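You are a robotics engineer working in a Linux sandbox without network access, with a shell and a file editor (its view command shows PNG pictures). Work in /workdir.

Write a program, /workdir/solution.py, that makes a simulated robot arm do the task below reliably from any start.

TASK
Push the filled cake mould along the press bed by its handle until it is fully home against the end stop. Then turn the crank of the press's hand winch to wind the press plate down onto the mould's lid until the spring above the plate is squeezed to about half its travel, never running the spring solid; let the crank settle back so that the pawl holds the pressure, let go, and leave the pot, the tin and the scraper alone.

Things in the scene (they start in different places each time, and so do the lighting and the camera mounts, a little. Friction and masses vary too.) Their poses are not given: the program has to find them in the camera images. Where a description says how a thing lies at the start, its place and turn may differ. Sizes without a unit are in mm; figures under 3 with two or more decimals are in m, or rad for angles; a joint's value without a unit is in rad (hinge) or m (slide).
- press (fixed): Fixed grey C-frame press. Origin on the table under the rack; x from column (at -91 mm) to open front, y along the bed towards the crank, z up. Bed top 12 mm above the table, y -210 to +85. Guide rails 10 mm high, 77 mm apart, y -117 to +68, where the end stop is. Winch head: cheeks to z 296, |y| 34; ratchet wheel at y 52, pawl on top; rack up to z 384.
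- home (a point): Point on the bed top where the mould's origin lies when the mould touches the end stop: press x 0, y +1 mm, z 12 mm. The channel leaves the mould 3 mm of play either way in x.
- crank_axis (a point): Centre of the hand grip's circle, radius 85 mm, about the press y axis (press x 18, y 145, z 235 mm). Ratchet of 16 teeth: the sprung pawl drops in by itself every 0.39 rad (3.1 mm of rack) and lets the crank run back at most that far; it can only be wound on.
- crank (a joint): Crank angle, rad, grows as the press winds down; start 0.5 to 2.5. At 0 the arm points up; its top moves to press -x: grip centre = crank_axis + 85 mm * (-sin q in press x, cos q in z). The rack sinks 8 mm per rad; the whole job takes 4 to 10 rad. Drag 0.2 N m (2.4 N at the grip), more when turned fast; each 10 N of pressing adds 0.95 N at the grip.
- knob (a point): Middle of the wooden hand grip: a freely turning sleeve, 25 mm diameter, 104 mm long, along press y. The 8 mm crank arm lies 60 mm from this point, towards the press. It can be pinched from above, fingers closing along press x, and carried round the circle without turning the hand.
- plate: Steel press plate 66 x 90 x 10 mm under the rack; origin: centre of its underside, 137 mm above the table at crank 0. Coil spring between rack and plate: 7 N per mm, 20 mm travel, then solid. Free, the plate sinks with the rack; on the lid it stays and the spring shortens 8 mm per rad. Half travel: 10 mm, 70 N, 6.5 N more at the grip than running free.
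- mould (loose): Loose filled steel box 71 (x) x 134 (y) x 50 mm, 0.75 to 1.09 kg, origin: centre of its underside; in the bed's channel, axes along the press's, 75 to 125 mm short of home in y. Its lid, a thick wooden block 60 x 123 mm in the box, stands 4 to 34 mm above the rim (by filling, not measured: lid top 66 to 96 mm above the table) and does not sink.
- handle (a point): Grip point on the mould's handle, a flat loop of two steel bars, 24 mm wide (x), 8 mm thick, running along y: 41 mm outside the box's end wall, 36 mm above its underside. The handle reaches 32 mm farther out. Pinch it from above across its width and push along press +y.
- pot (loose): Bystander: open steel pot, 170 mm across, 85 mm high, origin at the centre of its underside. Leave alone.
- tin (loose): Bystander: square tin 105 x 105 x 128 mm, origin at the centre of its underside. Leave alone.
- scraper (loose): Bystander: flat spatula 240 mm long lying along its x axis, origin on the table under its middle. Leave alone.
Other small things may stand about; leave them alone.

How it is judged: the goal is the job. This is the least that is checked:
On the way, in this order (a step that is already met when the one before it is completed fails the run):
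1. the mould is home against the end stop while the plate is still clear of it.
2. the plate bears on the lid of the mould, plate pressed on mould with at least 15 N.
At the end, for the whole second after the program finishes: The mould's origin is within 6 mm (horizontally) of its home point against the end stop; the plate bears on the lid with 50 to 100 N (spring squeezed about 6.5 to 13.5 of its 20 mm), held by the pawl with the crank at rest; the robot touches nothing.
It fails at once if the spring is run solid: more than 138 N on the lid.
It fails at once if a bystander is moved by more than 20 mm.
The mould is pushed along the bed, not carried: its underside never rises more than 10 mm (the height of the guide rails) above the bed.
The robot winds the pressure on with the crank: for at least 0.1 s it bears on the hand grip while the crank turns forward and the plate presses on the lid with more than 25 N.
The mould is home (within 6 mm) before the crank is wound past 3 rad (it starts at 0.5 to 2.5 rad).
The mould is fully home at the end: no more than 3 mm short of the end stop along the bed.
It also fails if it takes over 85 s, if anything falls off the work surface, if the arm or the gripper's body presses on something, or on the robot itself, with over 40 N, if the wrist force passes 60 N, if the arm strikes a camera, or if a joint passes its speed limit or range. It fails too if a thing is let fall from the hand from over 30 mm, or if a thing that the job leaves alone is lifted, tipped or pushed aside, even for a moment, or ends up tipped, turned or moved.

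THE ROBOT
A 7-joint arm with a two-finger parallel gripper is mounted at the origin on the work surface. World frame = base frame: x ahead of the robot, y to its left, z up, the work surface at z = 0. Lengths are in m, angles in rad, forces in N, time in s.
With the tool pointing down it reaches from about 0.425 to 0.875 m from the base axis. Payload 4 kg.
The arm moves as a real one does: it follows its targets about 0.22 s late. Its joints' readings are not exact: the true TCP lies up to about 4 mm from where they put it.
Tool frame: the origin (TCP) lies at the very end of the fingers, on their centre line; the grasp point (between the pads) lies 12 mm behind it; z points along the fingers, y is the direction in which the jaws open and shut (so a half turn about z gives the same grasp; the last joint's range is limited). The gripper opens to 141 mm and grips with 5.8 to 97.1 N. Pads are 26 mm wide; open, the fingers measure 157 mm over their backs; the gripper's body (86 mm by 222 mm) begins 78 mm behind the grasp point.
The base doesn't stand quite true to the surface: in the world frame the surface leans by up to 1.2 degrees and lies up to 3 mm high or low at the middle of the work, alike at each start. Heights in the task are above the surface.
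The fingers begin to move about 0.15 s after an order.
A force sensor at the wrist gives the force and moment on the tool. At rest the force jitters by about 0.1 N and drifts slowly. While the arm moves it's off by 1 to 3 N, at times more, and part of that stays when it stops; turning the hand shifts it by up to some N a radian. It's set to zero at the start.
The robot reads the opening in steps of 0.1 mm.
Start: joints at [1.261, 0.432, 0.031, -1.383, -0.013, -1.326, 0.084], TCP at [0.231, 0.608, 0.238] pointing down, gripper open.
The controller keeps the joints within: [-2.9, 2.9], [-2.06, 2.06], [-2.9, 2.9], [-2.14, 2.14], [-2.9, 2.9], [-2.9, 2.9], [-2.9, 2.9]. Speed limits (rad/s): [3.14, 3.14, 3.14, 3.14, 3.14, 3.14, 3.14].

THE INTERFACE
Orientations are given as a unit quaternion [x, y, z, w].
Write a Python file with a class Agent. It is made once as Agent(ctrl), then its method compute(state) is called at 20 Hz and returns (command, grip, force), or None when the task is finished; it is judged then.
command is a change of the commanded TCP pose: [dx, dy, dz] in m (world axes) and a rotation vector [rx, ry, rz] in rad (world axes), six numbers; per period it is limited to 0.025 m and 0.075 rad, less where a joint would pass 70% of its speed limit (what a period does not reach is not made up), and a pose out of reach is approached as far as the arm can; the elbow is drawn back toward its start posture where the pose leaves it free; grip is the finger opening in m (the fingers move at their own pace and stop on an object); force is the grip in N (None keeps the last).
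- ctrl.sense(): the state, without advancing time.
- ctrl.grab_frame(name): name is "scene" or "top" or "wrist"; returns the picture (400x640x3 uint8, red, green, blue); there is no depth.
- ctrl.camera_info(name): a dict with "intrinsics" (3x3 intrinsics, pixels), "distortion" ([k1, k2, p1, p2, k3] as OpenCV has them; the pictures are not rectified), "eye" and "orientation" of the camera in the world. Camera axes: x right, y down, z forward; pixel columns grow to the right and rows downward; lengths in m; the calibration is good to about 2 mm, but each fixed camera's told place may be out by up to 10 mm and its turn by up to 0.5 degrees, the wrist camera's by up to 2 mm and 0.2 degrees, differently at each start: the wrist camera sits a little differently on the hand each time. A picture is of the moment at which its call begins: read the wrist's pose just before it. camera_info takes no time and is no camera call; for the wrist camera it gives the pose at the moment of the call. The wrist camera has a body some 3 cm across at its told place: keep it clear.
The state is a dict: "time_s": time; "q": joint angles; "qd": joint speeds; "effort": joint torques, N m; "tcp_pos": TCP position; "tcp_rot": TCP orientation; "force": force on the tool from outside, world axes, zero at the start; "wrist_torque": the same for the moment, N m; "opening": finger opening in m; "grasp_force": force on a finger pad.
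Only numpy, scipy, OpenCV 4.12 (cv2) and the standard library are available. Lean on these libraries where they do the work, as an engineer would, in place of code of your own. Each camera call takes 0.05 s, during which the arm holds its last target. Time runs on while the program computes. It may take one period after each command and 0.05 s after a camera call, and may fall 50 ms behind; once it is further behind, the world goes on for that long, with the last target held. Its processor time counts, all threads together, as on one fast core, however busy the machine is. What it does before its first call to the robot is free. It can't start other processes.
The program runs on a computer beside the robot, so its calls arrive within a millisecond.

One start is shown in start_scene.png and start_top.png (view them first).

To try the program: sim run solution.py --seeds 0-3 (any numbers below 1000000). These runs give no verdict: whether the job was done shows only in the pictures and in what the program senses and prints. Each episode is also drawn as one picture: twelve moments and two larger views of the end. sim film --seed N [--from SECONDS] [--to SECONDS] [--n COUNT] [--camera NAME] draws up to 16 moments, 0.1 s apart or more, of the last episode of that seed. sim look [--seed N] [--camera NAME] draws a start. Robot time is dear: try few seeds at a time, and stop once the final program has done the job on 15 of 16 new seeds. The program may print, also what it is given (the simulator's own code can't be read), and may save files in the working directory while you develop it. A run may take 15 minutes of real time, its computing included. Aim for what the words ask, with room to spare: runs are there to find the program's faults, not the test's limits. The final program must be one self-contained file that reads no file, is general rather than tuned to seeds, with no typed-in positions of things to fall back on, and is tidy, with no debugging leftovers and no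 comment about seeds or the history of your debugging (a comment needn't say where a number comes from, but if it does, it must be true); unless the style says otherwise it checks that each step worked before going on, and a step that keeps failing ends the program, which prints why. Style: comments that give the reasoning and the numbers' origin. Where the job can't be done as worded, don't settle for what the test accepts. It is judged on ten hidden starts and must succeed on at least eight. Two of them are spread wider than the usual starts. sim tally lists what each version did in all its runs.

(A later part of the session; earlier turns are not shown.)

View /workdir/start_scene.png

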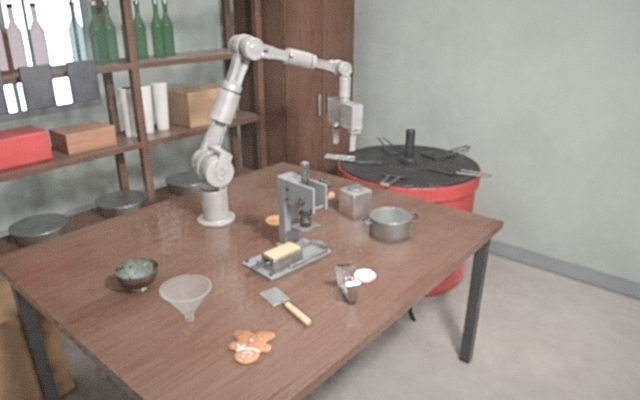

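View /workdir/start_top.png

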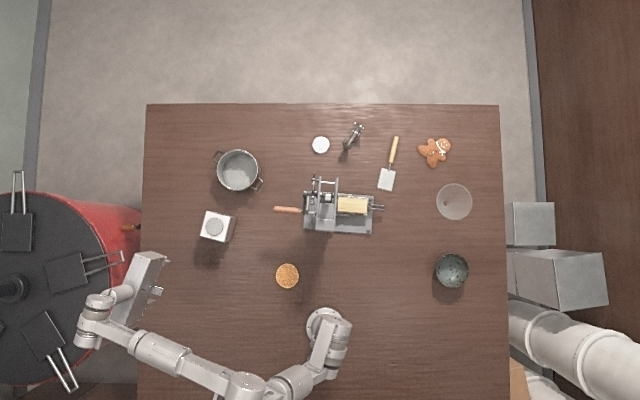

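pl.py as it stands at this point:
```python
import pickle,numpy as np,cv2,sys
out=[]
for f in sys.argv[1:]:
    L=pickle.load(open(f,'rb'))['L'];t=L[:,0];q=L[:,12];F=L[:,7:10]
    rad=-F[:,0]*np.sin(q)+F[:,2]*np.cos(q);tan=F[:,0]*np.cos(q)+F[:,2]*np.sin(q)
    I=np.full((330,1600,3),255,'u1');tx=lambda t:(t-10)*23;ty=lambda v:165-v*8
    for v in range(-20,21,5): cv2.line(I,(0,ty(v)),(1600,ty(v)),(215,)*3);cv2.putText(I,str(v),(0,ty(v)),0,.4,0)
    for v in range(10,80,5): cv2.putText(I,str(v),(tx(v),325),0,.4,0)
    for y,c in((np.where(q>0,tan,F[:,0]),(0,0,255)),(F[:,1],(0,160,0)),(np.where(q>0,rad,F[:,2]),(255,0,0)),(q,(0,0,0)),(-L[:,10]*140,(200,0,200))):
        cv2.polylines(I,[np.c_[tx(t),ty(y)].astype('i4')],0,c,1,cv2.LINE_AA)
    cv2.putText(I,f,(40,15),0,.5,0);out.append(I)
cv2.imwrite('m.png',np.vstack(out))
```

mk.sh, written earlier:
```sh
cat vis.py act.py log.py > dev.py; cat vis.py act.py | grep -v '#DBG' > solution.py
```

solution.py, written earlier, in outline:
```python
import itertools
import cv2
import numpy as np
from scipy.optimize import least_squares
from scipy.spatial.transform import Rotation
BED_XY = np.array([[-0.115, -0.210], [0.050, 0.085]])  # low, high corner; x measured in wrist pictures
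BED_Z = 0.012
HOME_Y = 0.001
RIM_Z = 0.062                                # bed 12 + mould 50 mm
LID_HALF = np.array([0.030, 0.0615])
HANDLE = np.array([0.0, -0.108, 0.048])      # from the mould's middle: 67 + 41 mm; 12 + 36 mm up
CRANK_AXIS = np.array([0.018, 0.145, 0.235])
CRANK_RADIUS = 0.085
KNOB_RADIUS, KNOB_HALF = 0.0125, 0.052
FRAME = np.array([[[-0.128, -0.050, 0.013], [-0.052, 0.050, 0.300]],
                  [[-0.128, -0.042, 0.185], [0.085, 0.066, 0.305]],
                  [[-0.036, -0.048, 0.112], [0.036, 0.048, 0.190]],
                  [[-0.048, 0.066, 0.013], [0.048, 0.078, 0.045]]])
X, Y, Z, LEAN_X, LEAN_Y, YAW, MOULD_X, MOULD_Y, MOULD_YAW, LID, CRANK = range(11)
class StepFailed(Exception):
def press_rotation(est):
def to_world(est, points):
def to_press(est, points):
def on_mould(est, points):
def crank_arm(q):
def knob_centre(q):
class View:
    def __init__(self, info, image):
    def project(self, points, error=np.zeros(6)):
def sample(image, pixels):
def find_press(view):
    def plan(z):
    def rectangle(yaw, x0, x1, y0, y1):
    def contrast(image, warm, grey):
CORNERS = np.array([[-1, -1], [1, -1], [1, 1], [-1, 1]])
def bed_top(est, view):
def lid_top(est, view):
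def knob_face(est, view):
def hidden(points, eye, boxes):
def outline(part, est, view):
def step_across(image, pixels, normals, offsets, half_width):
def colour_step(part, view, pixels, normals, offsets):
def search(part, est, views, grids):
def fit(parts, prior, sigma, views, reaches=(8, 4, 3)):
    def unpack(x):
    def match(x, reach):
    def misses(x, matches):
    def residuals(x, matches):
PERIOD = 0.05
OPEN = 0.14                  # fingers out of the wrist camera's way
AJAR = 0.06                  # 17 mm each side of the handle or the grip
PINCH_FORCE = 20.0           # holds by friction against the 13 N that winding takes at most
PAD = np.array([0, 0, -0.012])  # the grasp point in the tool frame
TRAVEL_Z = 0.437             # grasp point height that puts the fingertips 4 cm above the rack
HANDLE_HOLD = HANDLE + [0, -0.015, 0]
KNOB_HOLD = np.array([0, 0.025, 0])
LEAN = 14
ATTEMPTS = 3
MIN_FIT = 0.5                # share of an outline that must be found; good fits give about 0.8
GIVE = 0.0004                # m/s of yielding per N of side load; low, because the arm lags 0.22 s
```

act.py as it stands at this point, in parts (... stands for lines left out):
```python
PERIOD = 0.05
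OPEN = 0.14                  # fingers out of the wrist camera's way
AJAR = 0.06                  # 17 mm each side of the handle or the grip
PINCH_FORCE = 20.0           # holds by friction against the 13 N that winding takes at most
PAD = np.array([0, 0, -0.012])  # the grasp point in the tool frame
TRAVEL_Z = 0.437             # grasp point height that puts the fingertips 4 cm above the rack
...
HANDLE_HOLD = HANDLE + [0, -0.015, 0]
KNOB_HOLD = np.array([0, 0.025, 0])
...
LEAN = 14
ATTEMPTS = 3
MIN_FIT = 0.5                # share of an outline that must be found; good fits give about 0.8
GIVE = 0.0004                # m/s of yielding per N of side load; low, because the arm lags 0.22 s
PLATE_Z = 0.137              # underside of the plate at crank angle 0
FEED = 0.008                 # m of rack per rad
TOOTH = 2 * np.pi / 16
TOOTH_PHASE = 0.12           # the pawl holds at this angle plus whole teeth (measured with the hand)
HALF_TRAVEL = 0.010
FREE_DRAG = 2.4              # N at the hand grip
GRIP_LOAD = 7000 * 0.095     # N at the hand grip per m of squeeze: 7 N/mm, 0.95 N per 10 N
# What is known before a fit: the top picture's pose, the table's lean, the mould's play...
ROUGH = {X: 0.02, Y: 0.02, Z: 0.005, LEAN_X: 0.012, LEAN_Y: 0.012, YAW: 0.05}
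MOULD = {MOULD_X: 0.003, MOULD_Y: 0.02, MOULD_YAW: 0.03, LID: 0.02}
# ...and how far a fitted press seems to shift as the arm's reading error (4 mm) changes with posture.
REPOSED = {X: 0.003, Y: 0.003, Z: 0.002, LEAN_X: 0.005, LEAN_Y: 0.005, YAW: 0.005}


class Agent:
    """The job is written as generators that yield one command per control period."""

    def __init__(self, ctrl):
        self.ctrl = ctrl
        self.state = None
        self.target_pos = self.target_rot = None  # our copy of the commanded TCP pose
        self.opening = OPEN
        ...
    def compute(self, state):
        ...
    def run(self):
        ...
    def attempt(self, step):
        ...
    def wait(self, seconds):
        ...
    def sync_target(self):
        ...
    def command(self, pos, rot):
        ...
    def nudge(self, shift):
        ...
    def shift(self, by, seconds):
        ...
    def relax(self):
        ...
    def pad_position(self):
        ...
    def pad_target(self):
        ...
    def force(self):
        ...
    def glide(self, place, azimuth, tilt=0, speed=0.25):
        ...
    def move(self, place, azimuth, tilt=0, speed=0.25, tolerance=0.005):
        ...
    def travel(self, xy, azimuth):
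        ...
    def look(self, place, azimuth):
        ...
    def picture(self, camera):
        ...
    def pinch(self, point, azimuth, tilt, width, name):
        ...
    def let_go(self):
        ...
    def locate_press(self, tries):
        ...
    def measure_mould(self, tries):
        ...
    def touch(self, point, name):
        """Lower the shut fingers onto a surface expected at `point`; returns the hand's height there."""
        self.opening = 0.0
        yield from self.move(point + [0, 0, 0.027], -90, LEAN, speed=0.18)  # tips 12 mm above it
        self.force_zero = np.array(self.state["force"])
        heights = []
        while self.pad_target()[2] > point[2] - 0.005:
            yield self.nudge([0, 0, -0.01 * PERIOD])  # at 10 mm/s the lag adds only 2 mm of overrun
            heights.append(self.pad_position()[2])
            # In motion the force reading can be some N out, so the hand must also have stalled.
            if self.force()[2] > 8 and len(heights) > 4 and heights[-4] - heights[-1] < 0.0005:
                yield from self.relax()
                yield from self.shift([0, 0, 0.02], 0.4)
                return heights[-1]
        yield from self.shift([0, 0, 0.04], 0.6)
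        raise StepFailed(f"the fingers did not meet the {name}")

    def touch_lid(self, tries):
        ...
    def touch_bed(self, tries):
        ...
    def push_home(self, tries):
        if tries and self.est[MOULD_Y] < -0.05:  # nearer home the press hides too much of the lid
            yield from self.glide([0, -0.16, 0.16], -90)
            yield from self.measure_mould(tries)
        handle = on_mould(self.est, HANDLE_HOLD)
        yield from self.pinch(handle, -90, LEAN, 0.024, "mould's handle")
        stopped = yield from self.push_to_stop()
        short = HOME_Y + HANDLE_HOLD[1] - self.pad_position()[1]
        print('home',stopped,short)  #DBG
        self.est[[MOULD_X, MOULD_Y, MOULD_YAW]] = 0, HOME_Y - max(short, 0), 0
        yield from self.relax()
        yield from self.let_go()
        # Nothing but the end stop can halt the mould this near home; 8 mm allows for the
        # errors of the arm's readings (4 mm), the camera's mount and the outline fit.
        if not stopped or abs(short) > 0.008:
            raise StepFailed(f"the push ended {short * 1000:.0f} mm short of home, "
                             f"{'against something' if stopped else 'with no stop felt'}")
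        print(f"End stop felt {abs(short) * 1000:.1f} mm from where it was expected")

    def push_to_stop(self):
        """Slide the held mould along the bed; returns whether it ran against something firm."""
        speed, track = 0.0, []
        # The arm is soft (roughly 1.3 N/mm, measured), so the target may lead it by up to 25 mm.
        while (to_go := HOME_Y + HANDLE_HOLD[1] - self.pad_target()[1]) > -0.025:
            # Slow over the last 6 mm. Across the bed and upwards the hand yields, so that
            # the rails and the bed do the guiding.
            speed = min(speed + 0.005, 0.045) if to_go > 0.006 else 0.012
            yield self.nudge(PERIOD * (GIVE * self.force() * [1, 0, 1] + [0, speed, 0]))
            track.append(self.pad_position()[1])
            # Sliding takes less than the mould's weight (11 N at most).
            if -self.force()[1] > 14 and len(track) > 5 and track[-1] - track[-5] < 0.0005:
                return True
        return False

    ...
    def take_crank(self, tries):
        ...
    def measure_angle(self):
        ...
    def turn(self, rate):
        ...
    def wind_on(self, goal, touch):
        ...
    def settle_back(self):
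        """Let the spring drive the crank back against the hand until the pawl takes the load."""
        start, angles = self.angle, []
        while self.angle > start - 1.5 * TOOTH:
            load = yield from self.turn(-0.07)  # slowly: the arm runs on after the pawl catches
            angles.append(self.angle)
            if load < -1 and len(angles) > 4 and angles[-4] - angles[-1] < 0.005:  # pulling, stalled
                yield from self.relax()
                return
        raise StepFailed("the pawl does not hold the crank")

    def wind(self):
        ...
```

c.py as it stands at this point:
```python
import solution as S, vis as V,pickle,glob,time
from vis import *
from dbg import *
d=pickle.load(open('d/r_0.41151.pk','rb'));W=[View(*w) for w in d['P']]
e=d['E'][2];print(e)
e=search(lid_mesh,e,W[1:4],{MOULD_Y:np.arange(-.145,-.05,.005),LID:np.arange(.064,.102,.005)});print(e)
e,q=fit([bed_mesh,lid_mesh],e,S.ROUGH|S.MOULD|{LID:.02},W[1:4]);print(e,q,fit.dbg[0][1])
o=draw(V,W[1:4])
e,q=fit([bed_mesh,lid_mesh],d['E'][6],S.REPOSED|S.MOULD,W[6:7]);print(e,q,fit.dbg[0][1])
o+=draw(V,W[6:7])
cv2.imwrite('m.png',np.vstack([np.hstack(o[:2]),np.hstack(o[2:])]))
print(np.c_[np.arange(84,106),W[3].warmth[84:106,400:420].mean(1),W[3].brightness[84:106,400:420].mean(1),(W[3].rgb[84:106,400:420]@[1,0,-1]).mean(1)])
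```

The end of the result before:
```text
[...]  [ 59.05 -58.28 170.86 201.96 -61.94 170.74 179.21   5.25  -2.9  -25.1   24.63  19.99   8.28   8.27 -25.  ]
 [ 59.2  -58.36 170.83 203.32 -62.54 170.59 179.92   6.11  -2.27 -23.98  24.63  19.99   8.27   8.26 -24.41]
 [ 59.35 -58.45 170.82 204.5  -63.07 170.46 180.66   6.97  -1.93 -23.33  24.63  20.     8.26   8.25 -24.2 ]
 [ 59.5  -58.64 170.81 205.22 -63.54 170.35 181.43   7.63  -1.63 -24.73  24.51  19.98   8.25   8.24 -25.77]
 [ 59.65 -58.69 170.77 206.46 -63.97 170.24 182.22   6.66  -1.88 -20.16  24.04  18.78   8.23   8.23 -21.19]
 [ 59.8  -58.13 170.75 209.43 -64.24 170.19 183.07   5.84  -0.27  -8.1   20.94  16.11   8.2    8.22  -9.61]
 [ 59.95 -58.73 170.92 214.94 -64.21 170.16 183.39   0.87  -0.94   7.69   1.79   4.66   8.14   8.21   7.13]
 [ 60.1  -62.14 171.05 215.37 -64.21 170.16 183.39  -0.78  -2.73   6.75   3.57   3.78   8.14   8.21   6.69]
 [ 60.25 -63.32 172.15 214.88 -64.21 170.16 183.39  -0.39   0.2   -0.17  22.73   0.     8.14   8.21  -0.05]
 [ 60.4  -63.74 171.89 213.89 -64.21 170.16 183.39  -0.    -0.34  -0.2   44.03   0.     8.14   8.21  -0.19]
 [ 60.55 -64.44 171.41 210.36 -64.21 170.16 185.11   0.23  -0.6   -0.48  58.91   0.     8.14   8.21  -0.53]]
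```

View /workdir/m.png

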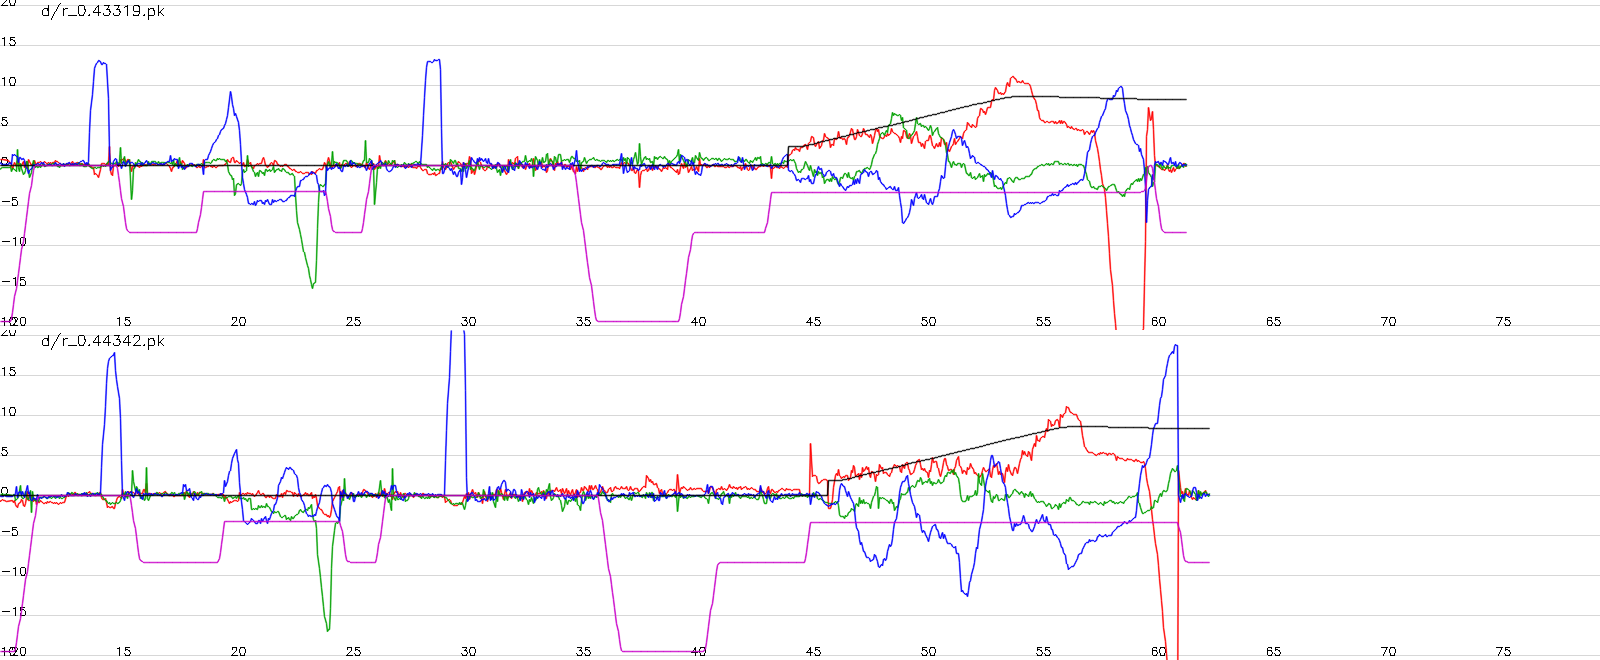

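```bash
cd /workdir; python3 - <<'E'
def rep(a,b):
    global s
    assert a in s,a
    s=s.replace(a,b)
s=open('act.py').read()
rep("        heights = []\n","        heights, forces = [], []\n")
rep('''            # In motion the force reading can be some N out, so the hand must also have stalled.
            if self.force()[2] > 8 and len(heights) > 4 and heights[-4] - heights[-1] < 0.0005:
''','''            forces.append(self.force()[2])
            if stays_above(forces, TOUCH_FORCE):
''')
rep("                return heights[-1]\n","                # The arm flexes under load, so every height is read at the same force.\n                return np.interp(TOUCH_FORCE, forces[-4:-2], heights[-4:-2])\n")
rep("PAD = np","TOUCH_FORCE = 5.0            # above the 1 to 3 N error of the force reading in motion\nPAD = np")
rep("speed, track = 0.0, []","speed, resistance = 0.0, []")
rep("            track.append(self.pad_position()[1])\n","            resistance.append(-self.force()[1])\n")
rep("-self.force()[1] > 14 and len(track) > 5 and track[-1] - track[-5] < 0.0005","stays_above(resistance, 13)")
a=s.index("        start, angles =");b=s.index("                yield from self.relax()",a)
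s=s[:a]+'''        start, pulls = self.angle, []
        while self.angle > start - 1.5 * TOOTH:
            pulls.append(-(yield from self.turn(-0.07)))  # slowly: the arm runs on after the pawl catches
            # Running back, the grip pushes the hand with about 4 N (spring 6.5 less drag 2.4).
            # Once the hand has to pull instead, the pawl is holding.
            if stays_above(pulls, 0.5):
'''+s[b:]
rep('''class Agent:
''','''def stays_above(readings, level):
    """Whether the last three readings all pass `level`: a contact lasts, a sensor spike does not."""
    return len(readings) > 3 and min(readings[-3:]) > level


class Agent:
''')
open('act.py','w').write(s)
E
sh mk.sh; rm d/r_*; python3 -c "import solution" && sim run dev.py --seeds 201,204,205,207 | grep -vE "crank \[|bed \[|drawn"; python3 pl.py d/r_*
```

View /workdir/m.png

```text
seed 201: ran (61.46 s, 0.56 s of it while the program computed)
  peaks (forces smoothed over 0.04 s; joint_speed as a share of its limit): {'wrist_N': 15.73, 'joint_speed': 0.34}
  printed:
    mould [ 0.6471 -0.0343  0.0001  0.0108 -0.0057 -0.3461  0.0003 -0.0987  0.0014  0.0809  1.5   ] 0.9887640449438202
    home True -0.0009181922410098214
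    End stop felt 0.9 mm from where it was expected
    lid 0.09918806462510397 0.030890154761702062 0.0802979098634019 0.08085311830873906
    peak 7.087761267074763 8.523760348352695 8.52621107514874 geo 11.507598464591823 felt 10.770494126090204 3.1304904500992814
    Wound to 11.5 mm by angle, 10.8 mm by effort
    rest 8.368976763239806 0.12229604756659862 10.249723969320343
    The pawl holds 10.2 mm of squeeze
    Done
    /workdir/d/r_0.43319.pk
seed 204: ran (61.89 s, 0.59 s of it while the program computed)
  peaks (forces smoothed over 0.04 s; joint_speed as a share of its limit): {'wrist_N': 16.13, 'joint_speed': 0.33}
  printed:
    mould [ 0.5878  0.0006  0.0006 -0.0062 -0.0075  0.114  -0.0015 -0.1153 -0.0068  0.0785  1.5   ] 0.8688524590163934
    home True -0.00021299955555875716
    End stop felt 0.2 mm from where it was expected
    lid 0.09343074489858974 0.026685137348831118 0.07874560754975862 0.07847605499281003
    peak 7.281799056280174 8.523760348352695 8.53322112993377 geo 10.011376589228767 felt 9.096236899512409 3.1713086533671686
    Wound to 10.0 mm by angle, 9.1 mm by effort
    rest 8.365856389859324 0.11917567418611741 8.672458668633205
    The pawl holds 8.7 mm of squeeze
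    Done
    /workdir/d/r_0.41890.pk
seed 205: ran (61.53 s, 0.53 s of it while the program computed)
  peaks (forces smoothed over 0.04 s; joint_speed as a share of its limit): {'wrist_N': 15.54, 'joint_speed': 0.34}
  printed:
    mould [ 0.6568 -0.0452  0.0014 -0.0104  0.0026 -0.0718 -0.0012 -0.0955 -0.0032  0.0761  1.5   ] 0.7909090909090909
    home True 0.0024224867177016635
    End stop felt 2.4 mm from where it was expected
    lid 0.08952482066311442 0.02572479058344422 0.07580003007967019 0.07613089553657817
    peak 7.649996240041228 8.91645943005142 8.923203121992215 geo 10.185655055607896 felt 9.8378453795331 3.0889603182204315
    Wound to 10.2 mm by angle, 9.8 mm by effort
    rest 8.767129162724894 0.12774936535296266 8.93706338146933
    The pawl holds 8.9 mm of squeeze
    Done
    /workdir/d/r_0.44240.pk
seed 207: ran (63.5 s, 0.6 s of it while the program computed)
  peaks (forces smoothed over 0.04 s; joint_speed as a share of its limit): {'wrist_N': 21.87, 'joint_speed': 0.33}
  printed:
    mould [ 0.4589 -0.1283  0.0006 -0.006   0.0003 -0.5195  0.0007 -0.1014 -0.0022  0.0812  1.5   ] 0.9423076923076923
    home True 4.8455251601922655e-05
    End stop felt 0.0 mm from where it was expected
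    lid 0.0954576456407239 0.02673351427869708 0.08072413136202682 0.0812145915723505
    peak 7.03448357974665 8.523760348352695 8.533290178682817 geo 11.99045279148934 felt 10.968074454346496 2.950598315265172
    Wound to 12.0 mm by angle, 11.0 mm by effort
    rest 8.36878195702987 0.12210124135666378 10.674387018265769
    The pawl holds 10.7 mm of squeeze
    Done
    /workdir/d/r_0.44342.pk
4 run
```

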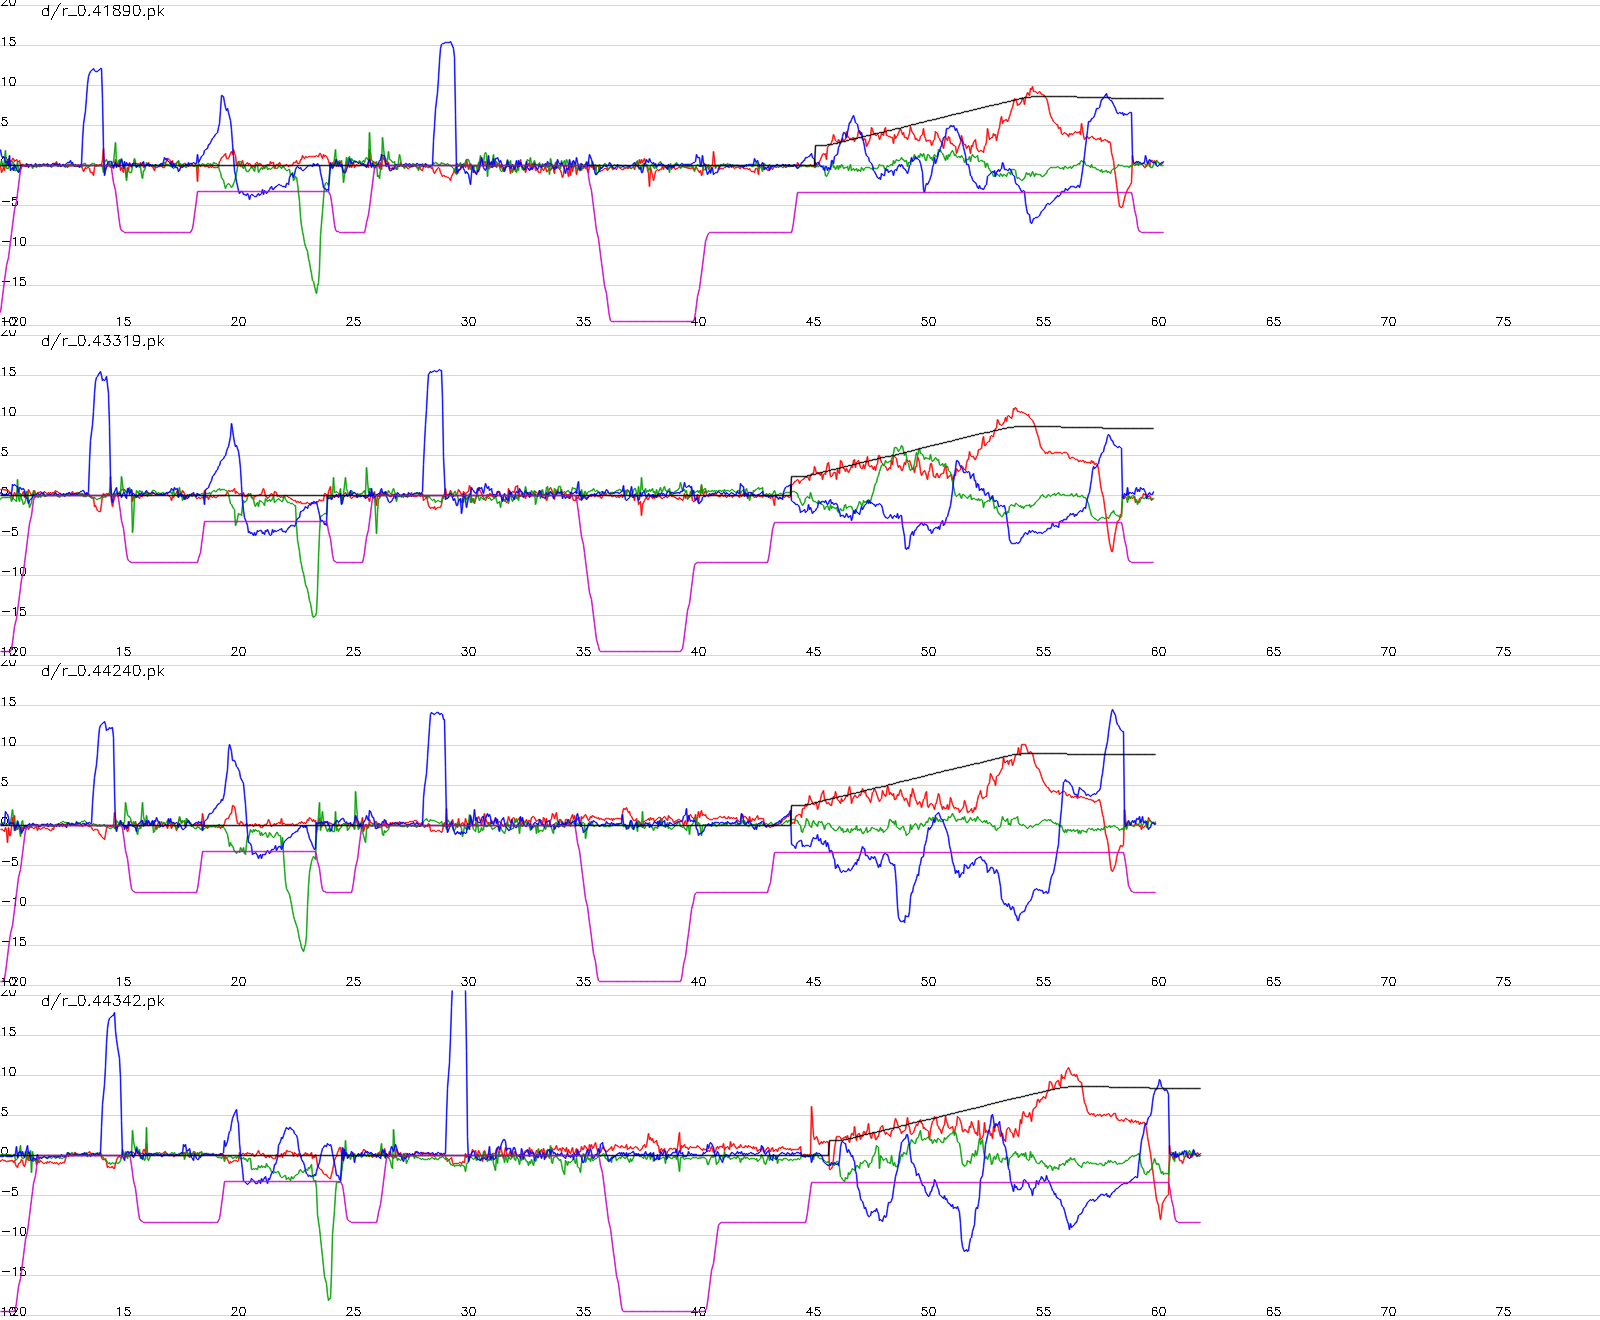

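```bash
cd /workdir; md5sum solution.py; grep -ciE "dbg|seed" solution.py; sim run solution.py --seeds 300-303; sim run solution.py --seeds 304-307
```

```text
8ad80f76fa0245d7c1205864861335e0  solution.py
0
seed 300: ran (64.07 s, 0.57 s of it while the program computed)
  peaks (forces smoothed over 0.04 s; joint_speed as a share of its limit): {'wrist_N': 22.73, 'joint_speed': 0.35}
  printed:
    End stop felt 3.4 mm from where it was expected
    Wound to 12.4 mm by angle, 12.7 mm by effort
    The pawl holds 11.0 mm of squeeze
    Done
seed 301: ran (68.01 s, 0.56 s of it while the program computed)
  peaks (forces smoothed over 0.04 s; joint_speed as a share of its limit): {'wrist_N': 15.98, 'joint_speed': 0.35}
  printed:
    End stop felt 0.5 mm from where it was expected
    Wound to 10.1 mm by angle, 11.7 mm by effort
    The pawl holds 8.8 mm of squeeze
    Done
seed 302: ran (67.38 s, 0.58 s of it while the program computed)
  peaks (forces smoothed over 0.04 s; joint_speed as a share of its limit): {'wrist_N': 17.25, 'joint_speed': 0.34}
  printed:
    End stop felt 0.6 mm from where it was expected
    Wound to 12.7 mm by angle, 13.7 mm by effort
    The pawl holds 11.3 mm of squeeze
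    Done
seed 303: ran (65.26 s, 0.61 s of it while the program computed)
  peaks (forces smoothed over 0.04 s; joint_speed as a share of its limit): {'wrist_N': 15.55, 'joint_speed': 0.33}
  printed:
    End stop felt 0.9 mm from where it was expected
    Wound to 10.7 mm by angle, 10.3 mm by effort
    The pawl holds 9.3 mm of squeeze
    Done
seed 300 drawn, picture: /workdir/pics/film_37_300.png
seed 301 drawn, picture: /workdir/pics/film_37_301.png
seed 302 drawn, picture: /workdir/pics/film_37_302.png
seed 303 drawn, picture: /workdir/pics/film_37_303.png
4 run
seed 304: ran (65.11 s, 0.61 s of it while the program computed)
  peaks (forces smoothed over 0.04 s; joint_speed as a share of its limit): {'wrist_N': 20.4, 'joint_speed': 0.33}
  printed:
    End stop felt 1.3 mm from where it was expected
    Wound to 11.7 mm by angle, 12.0 mm by effort
    The pawl holds 10.4 mm of squeeze
    Done
seed 305: ran (63.51 s, 0.61 s of it while the program computed)
  peaks (forces smoothed over 0.04 s; joint_speed as a share of its limit): {'wrist_N': 15.44, 'joint_speed': 0.35}
  printed:
    End stop felt 1.1 mm from where it was expected
    Wound to 12.5 mm by angle, 12.3 mm by effort
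    The pawl holds 11.1 mm of squeeze
    Done
seed 306: ran (62.09 s, 0.59 s of it while the program computed)
  peaks (forces smoothed over 0.04 s; joint_speed as a share of its limit): {'wrist_N': 15.45, 'joint_speed': 0.34}
  printed:
    End stop felt 1.4 mm from where it was expected
    Wound to 12.8 mm by angle, 12.8 mm by effort
    The pawl holds 11.5 mm of squeeze
    Done
seed 307: ran (66.36 s, 0.61 s of it while the program computed)
  peaks (forces smoothed over 0.04 s; joint_speed as a share of its limit): {'wrist_N': 17.94, 'joint_speed': 0.34}
  printed:
    End stop felt 1.1 mm from where it was expected
    Wound to 11.0 mm by angle, 12.0 mm by effort
    The pawl holds 9.6 mm of squeeze
    Done
seed 304 drawn, picture: /workdir/pics/film_41_304.png
seed 305 drawn, picture: /workdir/pics/film_41_305.png
seed 306 drawn, picture: /workdir/pics/film_41_306.png
seed 307 drawn, picture: /workdir/pics/film_41_307.png
4 run
```

```bash
cd /workdir; sim run solution.py --seeds 308-311 | grep -v drawn; sim run solution.py --seeds 312-315 | grep -v drawn; sim tally; python3 -c "
import cv2,glob,numpy as np
F=[cv2.imread(glob.glob(f'pics/film_*_{s}.png')[0]) for s in range(300,316)]
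T=[np.hstack([cv2.resize(f[500:630,990:1100],(220,260),interpolation=cv2.INTER_CUBIC),f[770:1030,740:1080]]) for f in F]+[np.zeros((260,560,3),'u1')]*2
cv2.imwrite('m.png',np.vstack([np.hstack(T[i:i+3]) for i in range(0,18,3)]))"
```

View /workdir/m.png

```text
seed 308: ran (61.46 s, 0.51 s of it while the program computed)
  peaks (forces smoothed over 0.04 s; joint_speed as a share of its limit): {'wrist_N': 15.78, 'joint_speed': 0.34}
  printed:
    End stop felt 0.9 mm from where it was expected
    Wound to 10.9 mm by angle, 10.7 mm by effort
    The pawl holds 9.7 mm of squeeze
    Done
seed 309: ran (64.38 s, 0.53 s of it while the program computed)
  peaks (forces smoothed over 0.04 s; joint_speed as a share of its limit): {'wrist_N': 19.31, 'joint_speed': 0.33}
  printed:
    End stop felt 0.2 mm from where it was expected
    Wound to 12.8 mm by angle, 12.1 mm by effort
    The pawl holds 11.6 mm of squeeze
    Done
seed 310: ran (65.27 s, 0.62 s of it while the program computed)
  peaks (forces smoothed over 0.04 s; joint_speed as a share of its limit): {'wrist_N': 21.54, 'joint_speed': 0.33}
  printed:
    End stop felt 0.4 mm from where it was expected
    Wound to 11.1 mm by angle, 11.8 mm by effort
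    The pawl holds 9.8 mm of squeeze
    Done
seed 311: ran (64.55 s, 0.55 s of it while the program computed)
  peaks (forces smoothed over 0.04 s; joint_speed as a share of its limit): {'wrist_N': 19.54, 'joint_speed': 0.33}
  printed:
    End stop felt 0.6 mm from where it was expected
    Wound to 10.9 mm by angle, 11.9 mm by effort
    The pawl holds 9.6 mm of squeeze
    Done
4 run
seed 312: ran (66.57 s, 0.62 s of it while the program computed)
  peaks (forces smoothed over 0.04 s; joint_speed as a share of its limit): {'wrist_N': 21.36, 'joint_speed': 0.34}
  printed:
    End stop felt 0.6 mm from where it was expected
    Wound to 10.8 mm by angle, 12.5 mm by effort
    The pawl holds 9.5 mm of squeeze
    Done
seed 313: ran (63.78 s, 0.57 s of it while the program computed)
  peaks (forces smoothed over 0.04 s; joint_speed as a share of its limit): {'wrist_N': 19.24, 'joint_speed': 0.32}
  printed:
    End stop felt 0.7 mm from where it was expected
    Wound to 10.9 mm by angle, 10.4 mm by effort
    The pawl holds 9.6 mm of squeeze
    Done
seed 314: ran (62.55 s, 0.55 s of it while the program computed)
  peaks (forces smoothed over 0.04 s; joint_speed as a share of its limit): {'wrist_N': 18.67, 'joint_speed': 0.33}
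  printed:
    End stop felt 0.6 mm from where it was expected
    Wound to 10.9 mm by angle, 10.6 mm by effort
    The pawl holds 9.6 mm of squeeze
    Done
seed 315: ran (64.0 s, 0.6 s of it while the program computed)
  peaks (forces smoothed over 0.04 s; joint_speed as a share of its limit): {'wrist_N': 15.13, 'joint_speed': 0.34}
  printed:
    End stop felt 4.5 mm from where it was expected
    Wound to 10.0 mm by angle, 10.6 mm by effort
    The pawl holds 8.7 mm of squeeze
    Done
4 run
version 1, p0.py: 1 runs, on seeds 0; peak wrist force 0 N, highest fall 0 mm, largest shift of a thing to be left alone 0 mm
version 2, p1.py: 2 runs, on seeds 1-2; peak wrist force 5 N, highest fall 0 mm, largest shift of a thing to be left alone 0 mm
version 3, dev.py: 1 runs, on seeds 1; peak wrist force 13 N, highest fall 0 mm, largest shift of a thing to be left alone 0 mm
version 4, dev.py: 1 runs, on seeds 1; peak wrist force 40 N, highest fall 0 mm, largest shift of a thing to be left alone 0 mm
version 5, dev.py: 2 runs, on seeds 1-2; peak wrist force 17 N, highest fall 0 mm, largest shift of a thing to be left alone 0 mm
version 6, dev.py: 4 runs, on seeds 2-3,7,14; peak wrist force 29 N, highest fall 0 mm, largest shift of a thing to be left alone 0 mm
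version 7, dev.py: 4 runs, on seeds 100-103; peak wrist force 0 N, highest fall 0 mm, largest shift of a thing to be left alone 0 mm
version 8, dev.py: 4 runs, on seeds 100-103; peak wrist force 20 N, highest fall 0 mm, largest shift of a thing to be left alone 0 mm
version 9, solution.py: 8 runs, on seeds 200-207; peak wrist force 38 N, highest fall 0 mm, largest shift of a thing to be left alone 0 mm
version 10, dev.py: 2 runs, on seeds 201,207; peak wrist force 38 N, highest fall 0 mm, largest shift of a thing to be left alone 0 mm
version 11, dev.py: 4 runs, on seeds 201,204-205,207; peak wrist force 22 N, highest fall 0 mm, largest shift of a thing to be left alone 0 mm
version 12, solution.py as it stands: 16 runs, on seeds 300-315; peak wrist force 23 N, highest fall 0 mm, largest shift of a thing to be left alone 0 mm
```

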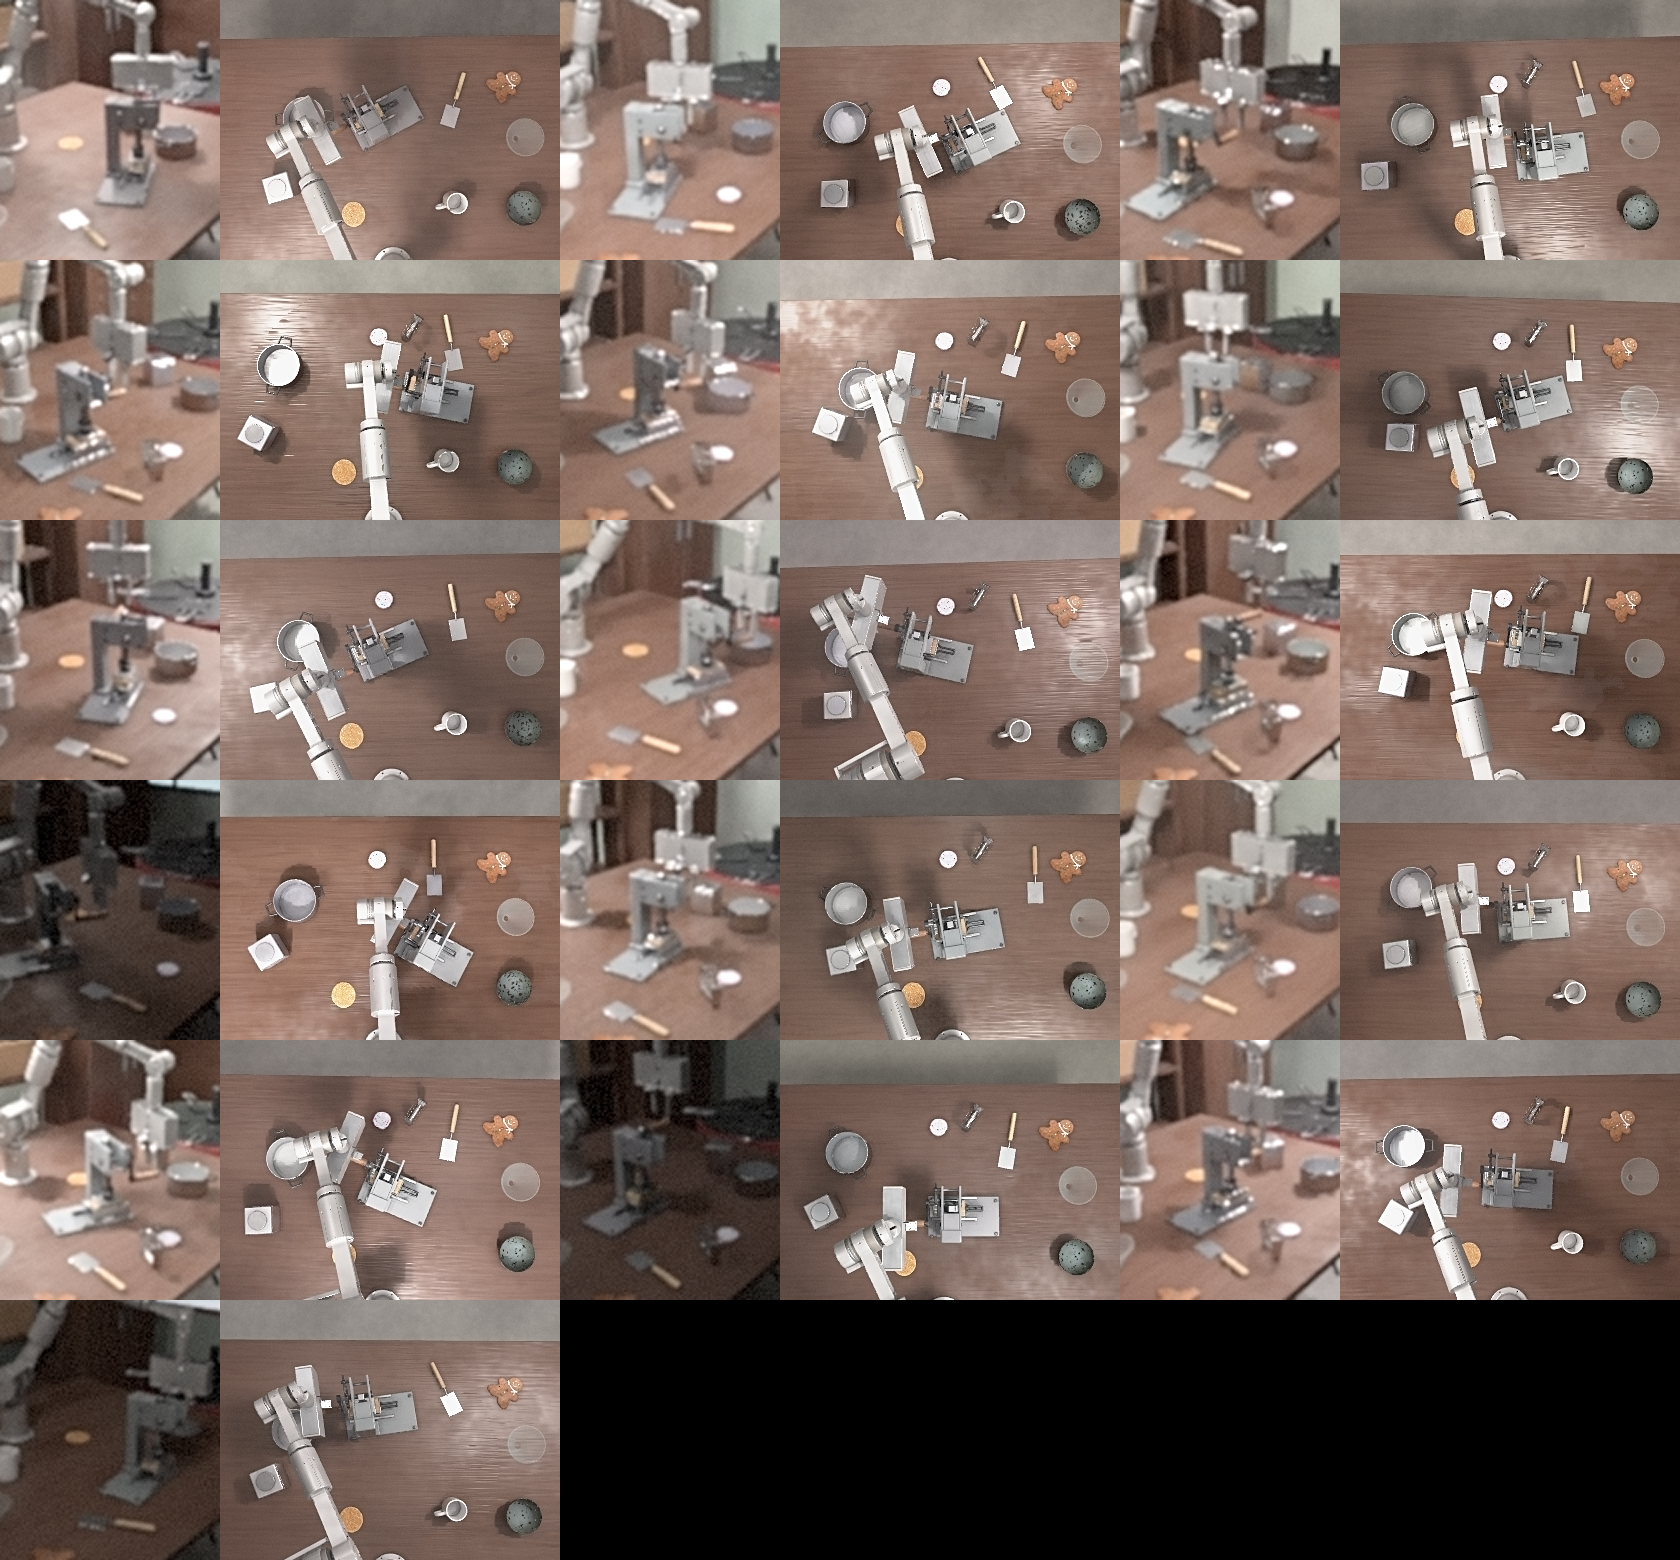

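```bash
cd /workdir; P=""; for s in 315 300 309 310; do P="$P $(sim film --seed $s --from 30.5 --to 32 --n 4 --camera wrist | awk '{print $2}')"; done; python3 -c "
import cv2,sys,numpy as np
R=[]
for f in sys.argv[1:]:
  I=cv2.imread(f);print(I.shape)
  H,W=I.shape[:2];n=2 if H>W/2 else 4;w=W//n;h=w*3//4
  R.append(np.hstack([cv2.resize(I[(k//n)*h:(k//n)*h+int(h*.8),(k%n)*w+w//4:(k%n)*w+w*8//10],(400,436),interpolation=cv2.INTER_CUBIC) for k in range(4)]))
cv2.imwrite('m.png',np.vstack(R))" $P; md5sum solution.py
```

View /workdir/m.png

```text
(900, 1200, 3)
(900, 1200, 3)
(900, 1200, 3)
(900, 1200, 3)
8ad80f76fa0245d7c1205864861335e0  solution.py
```

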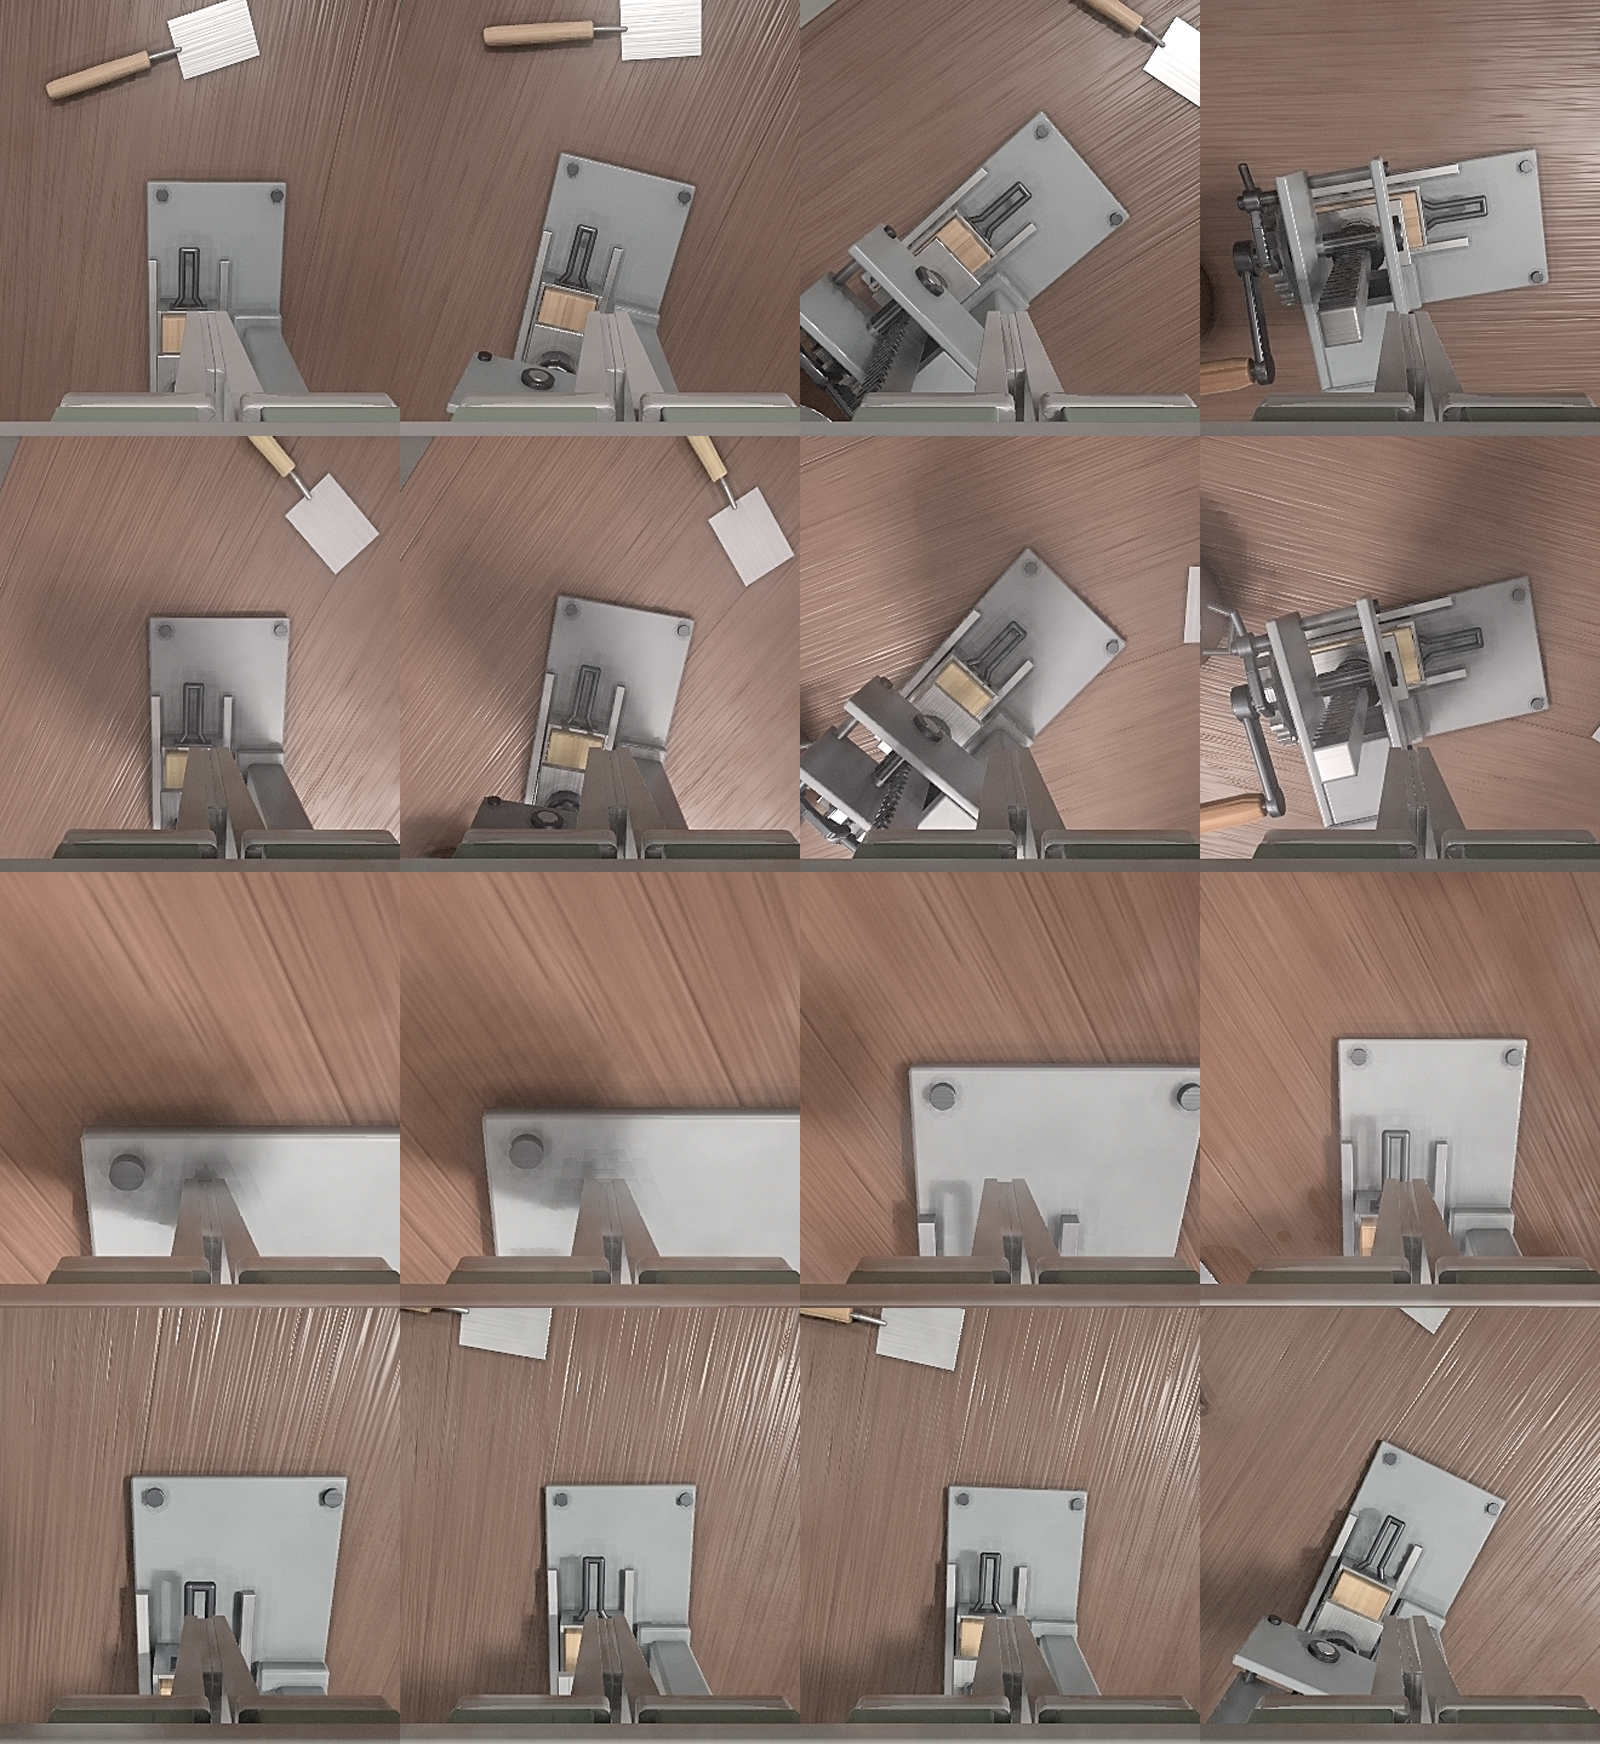

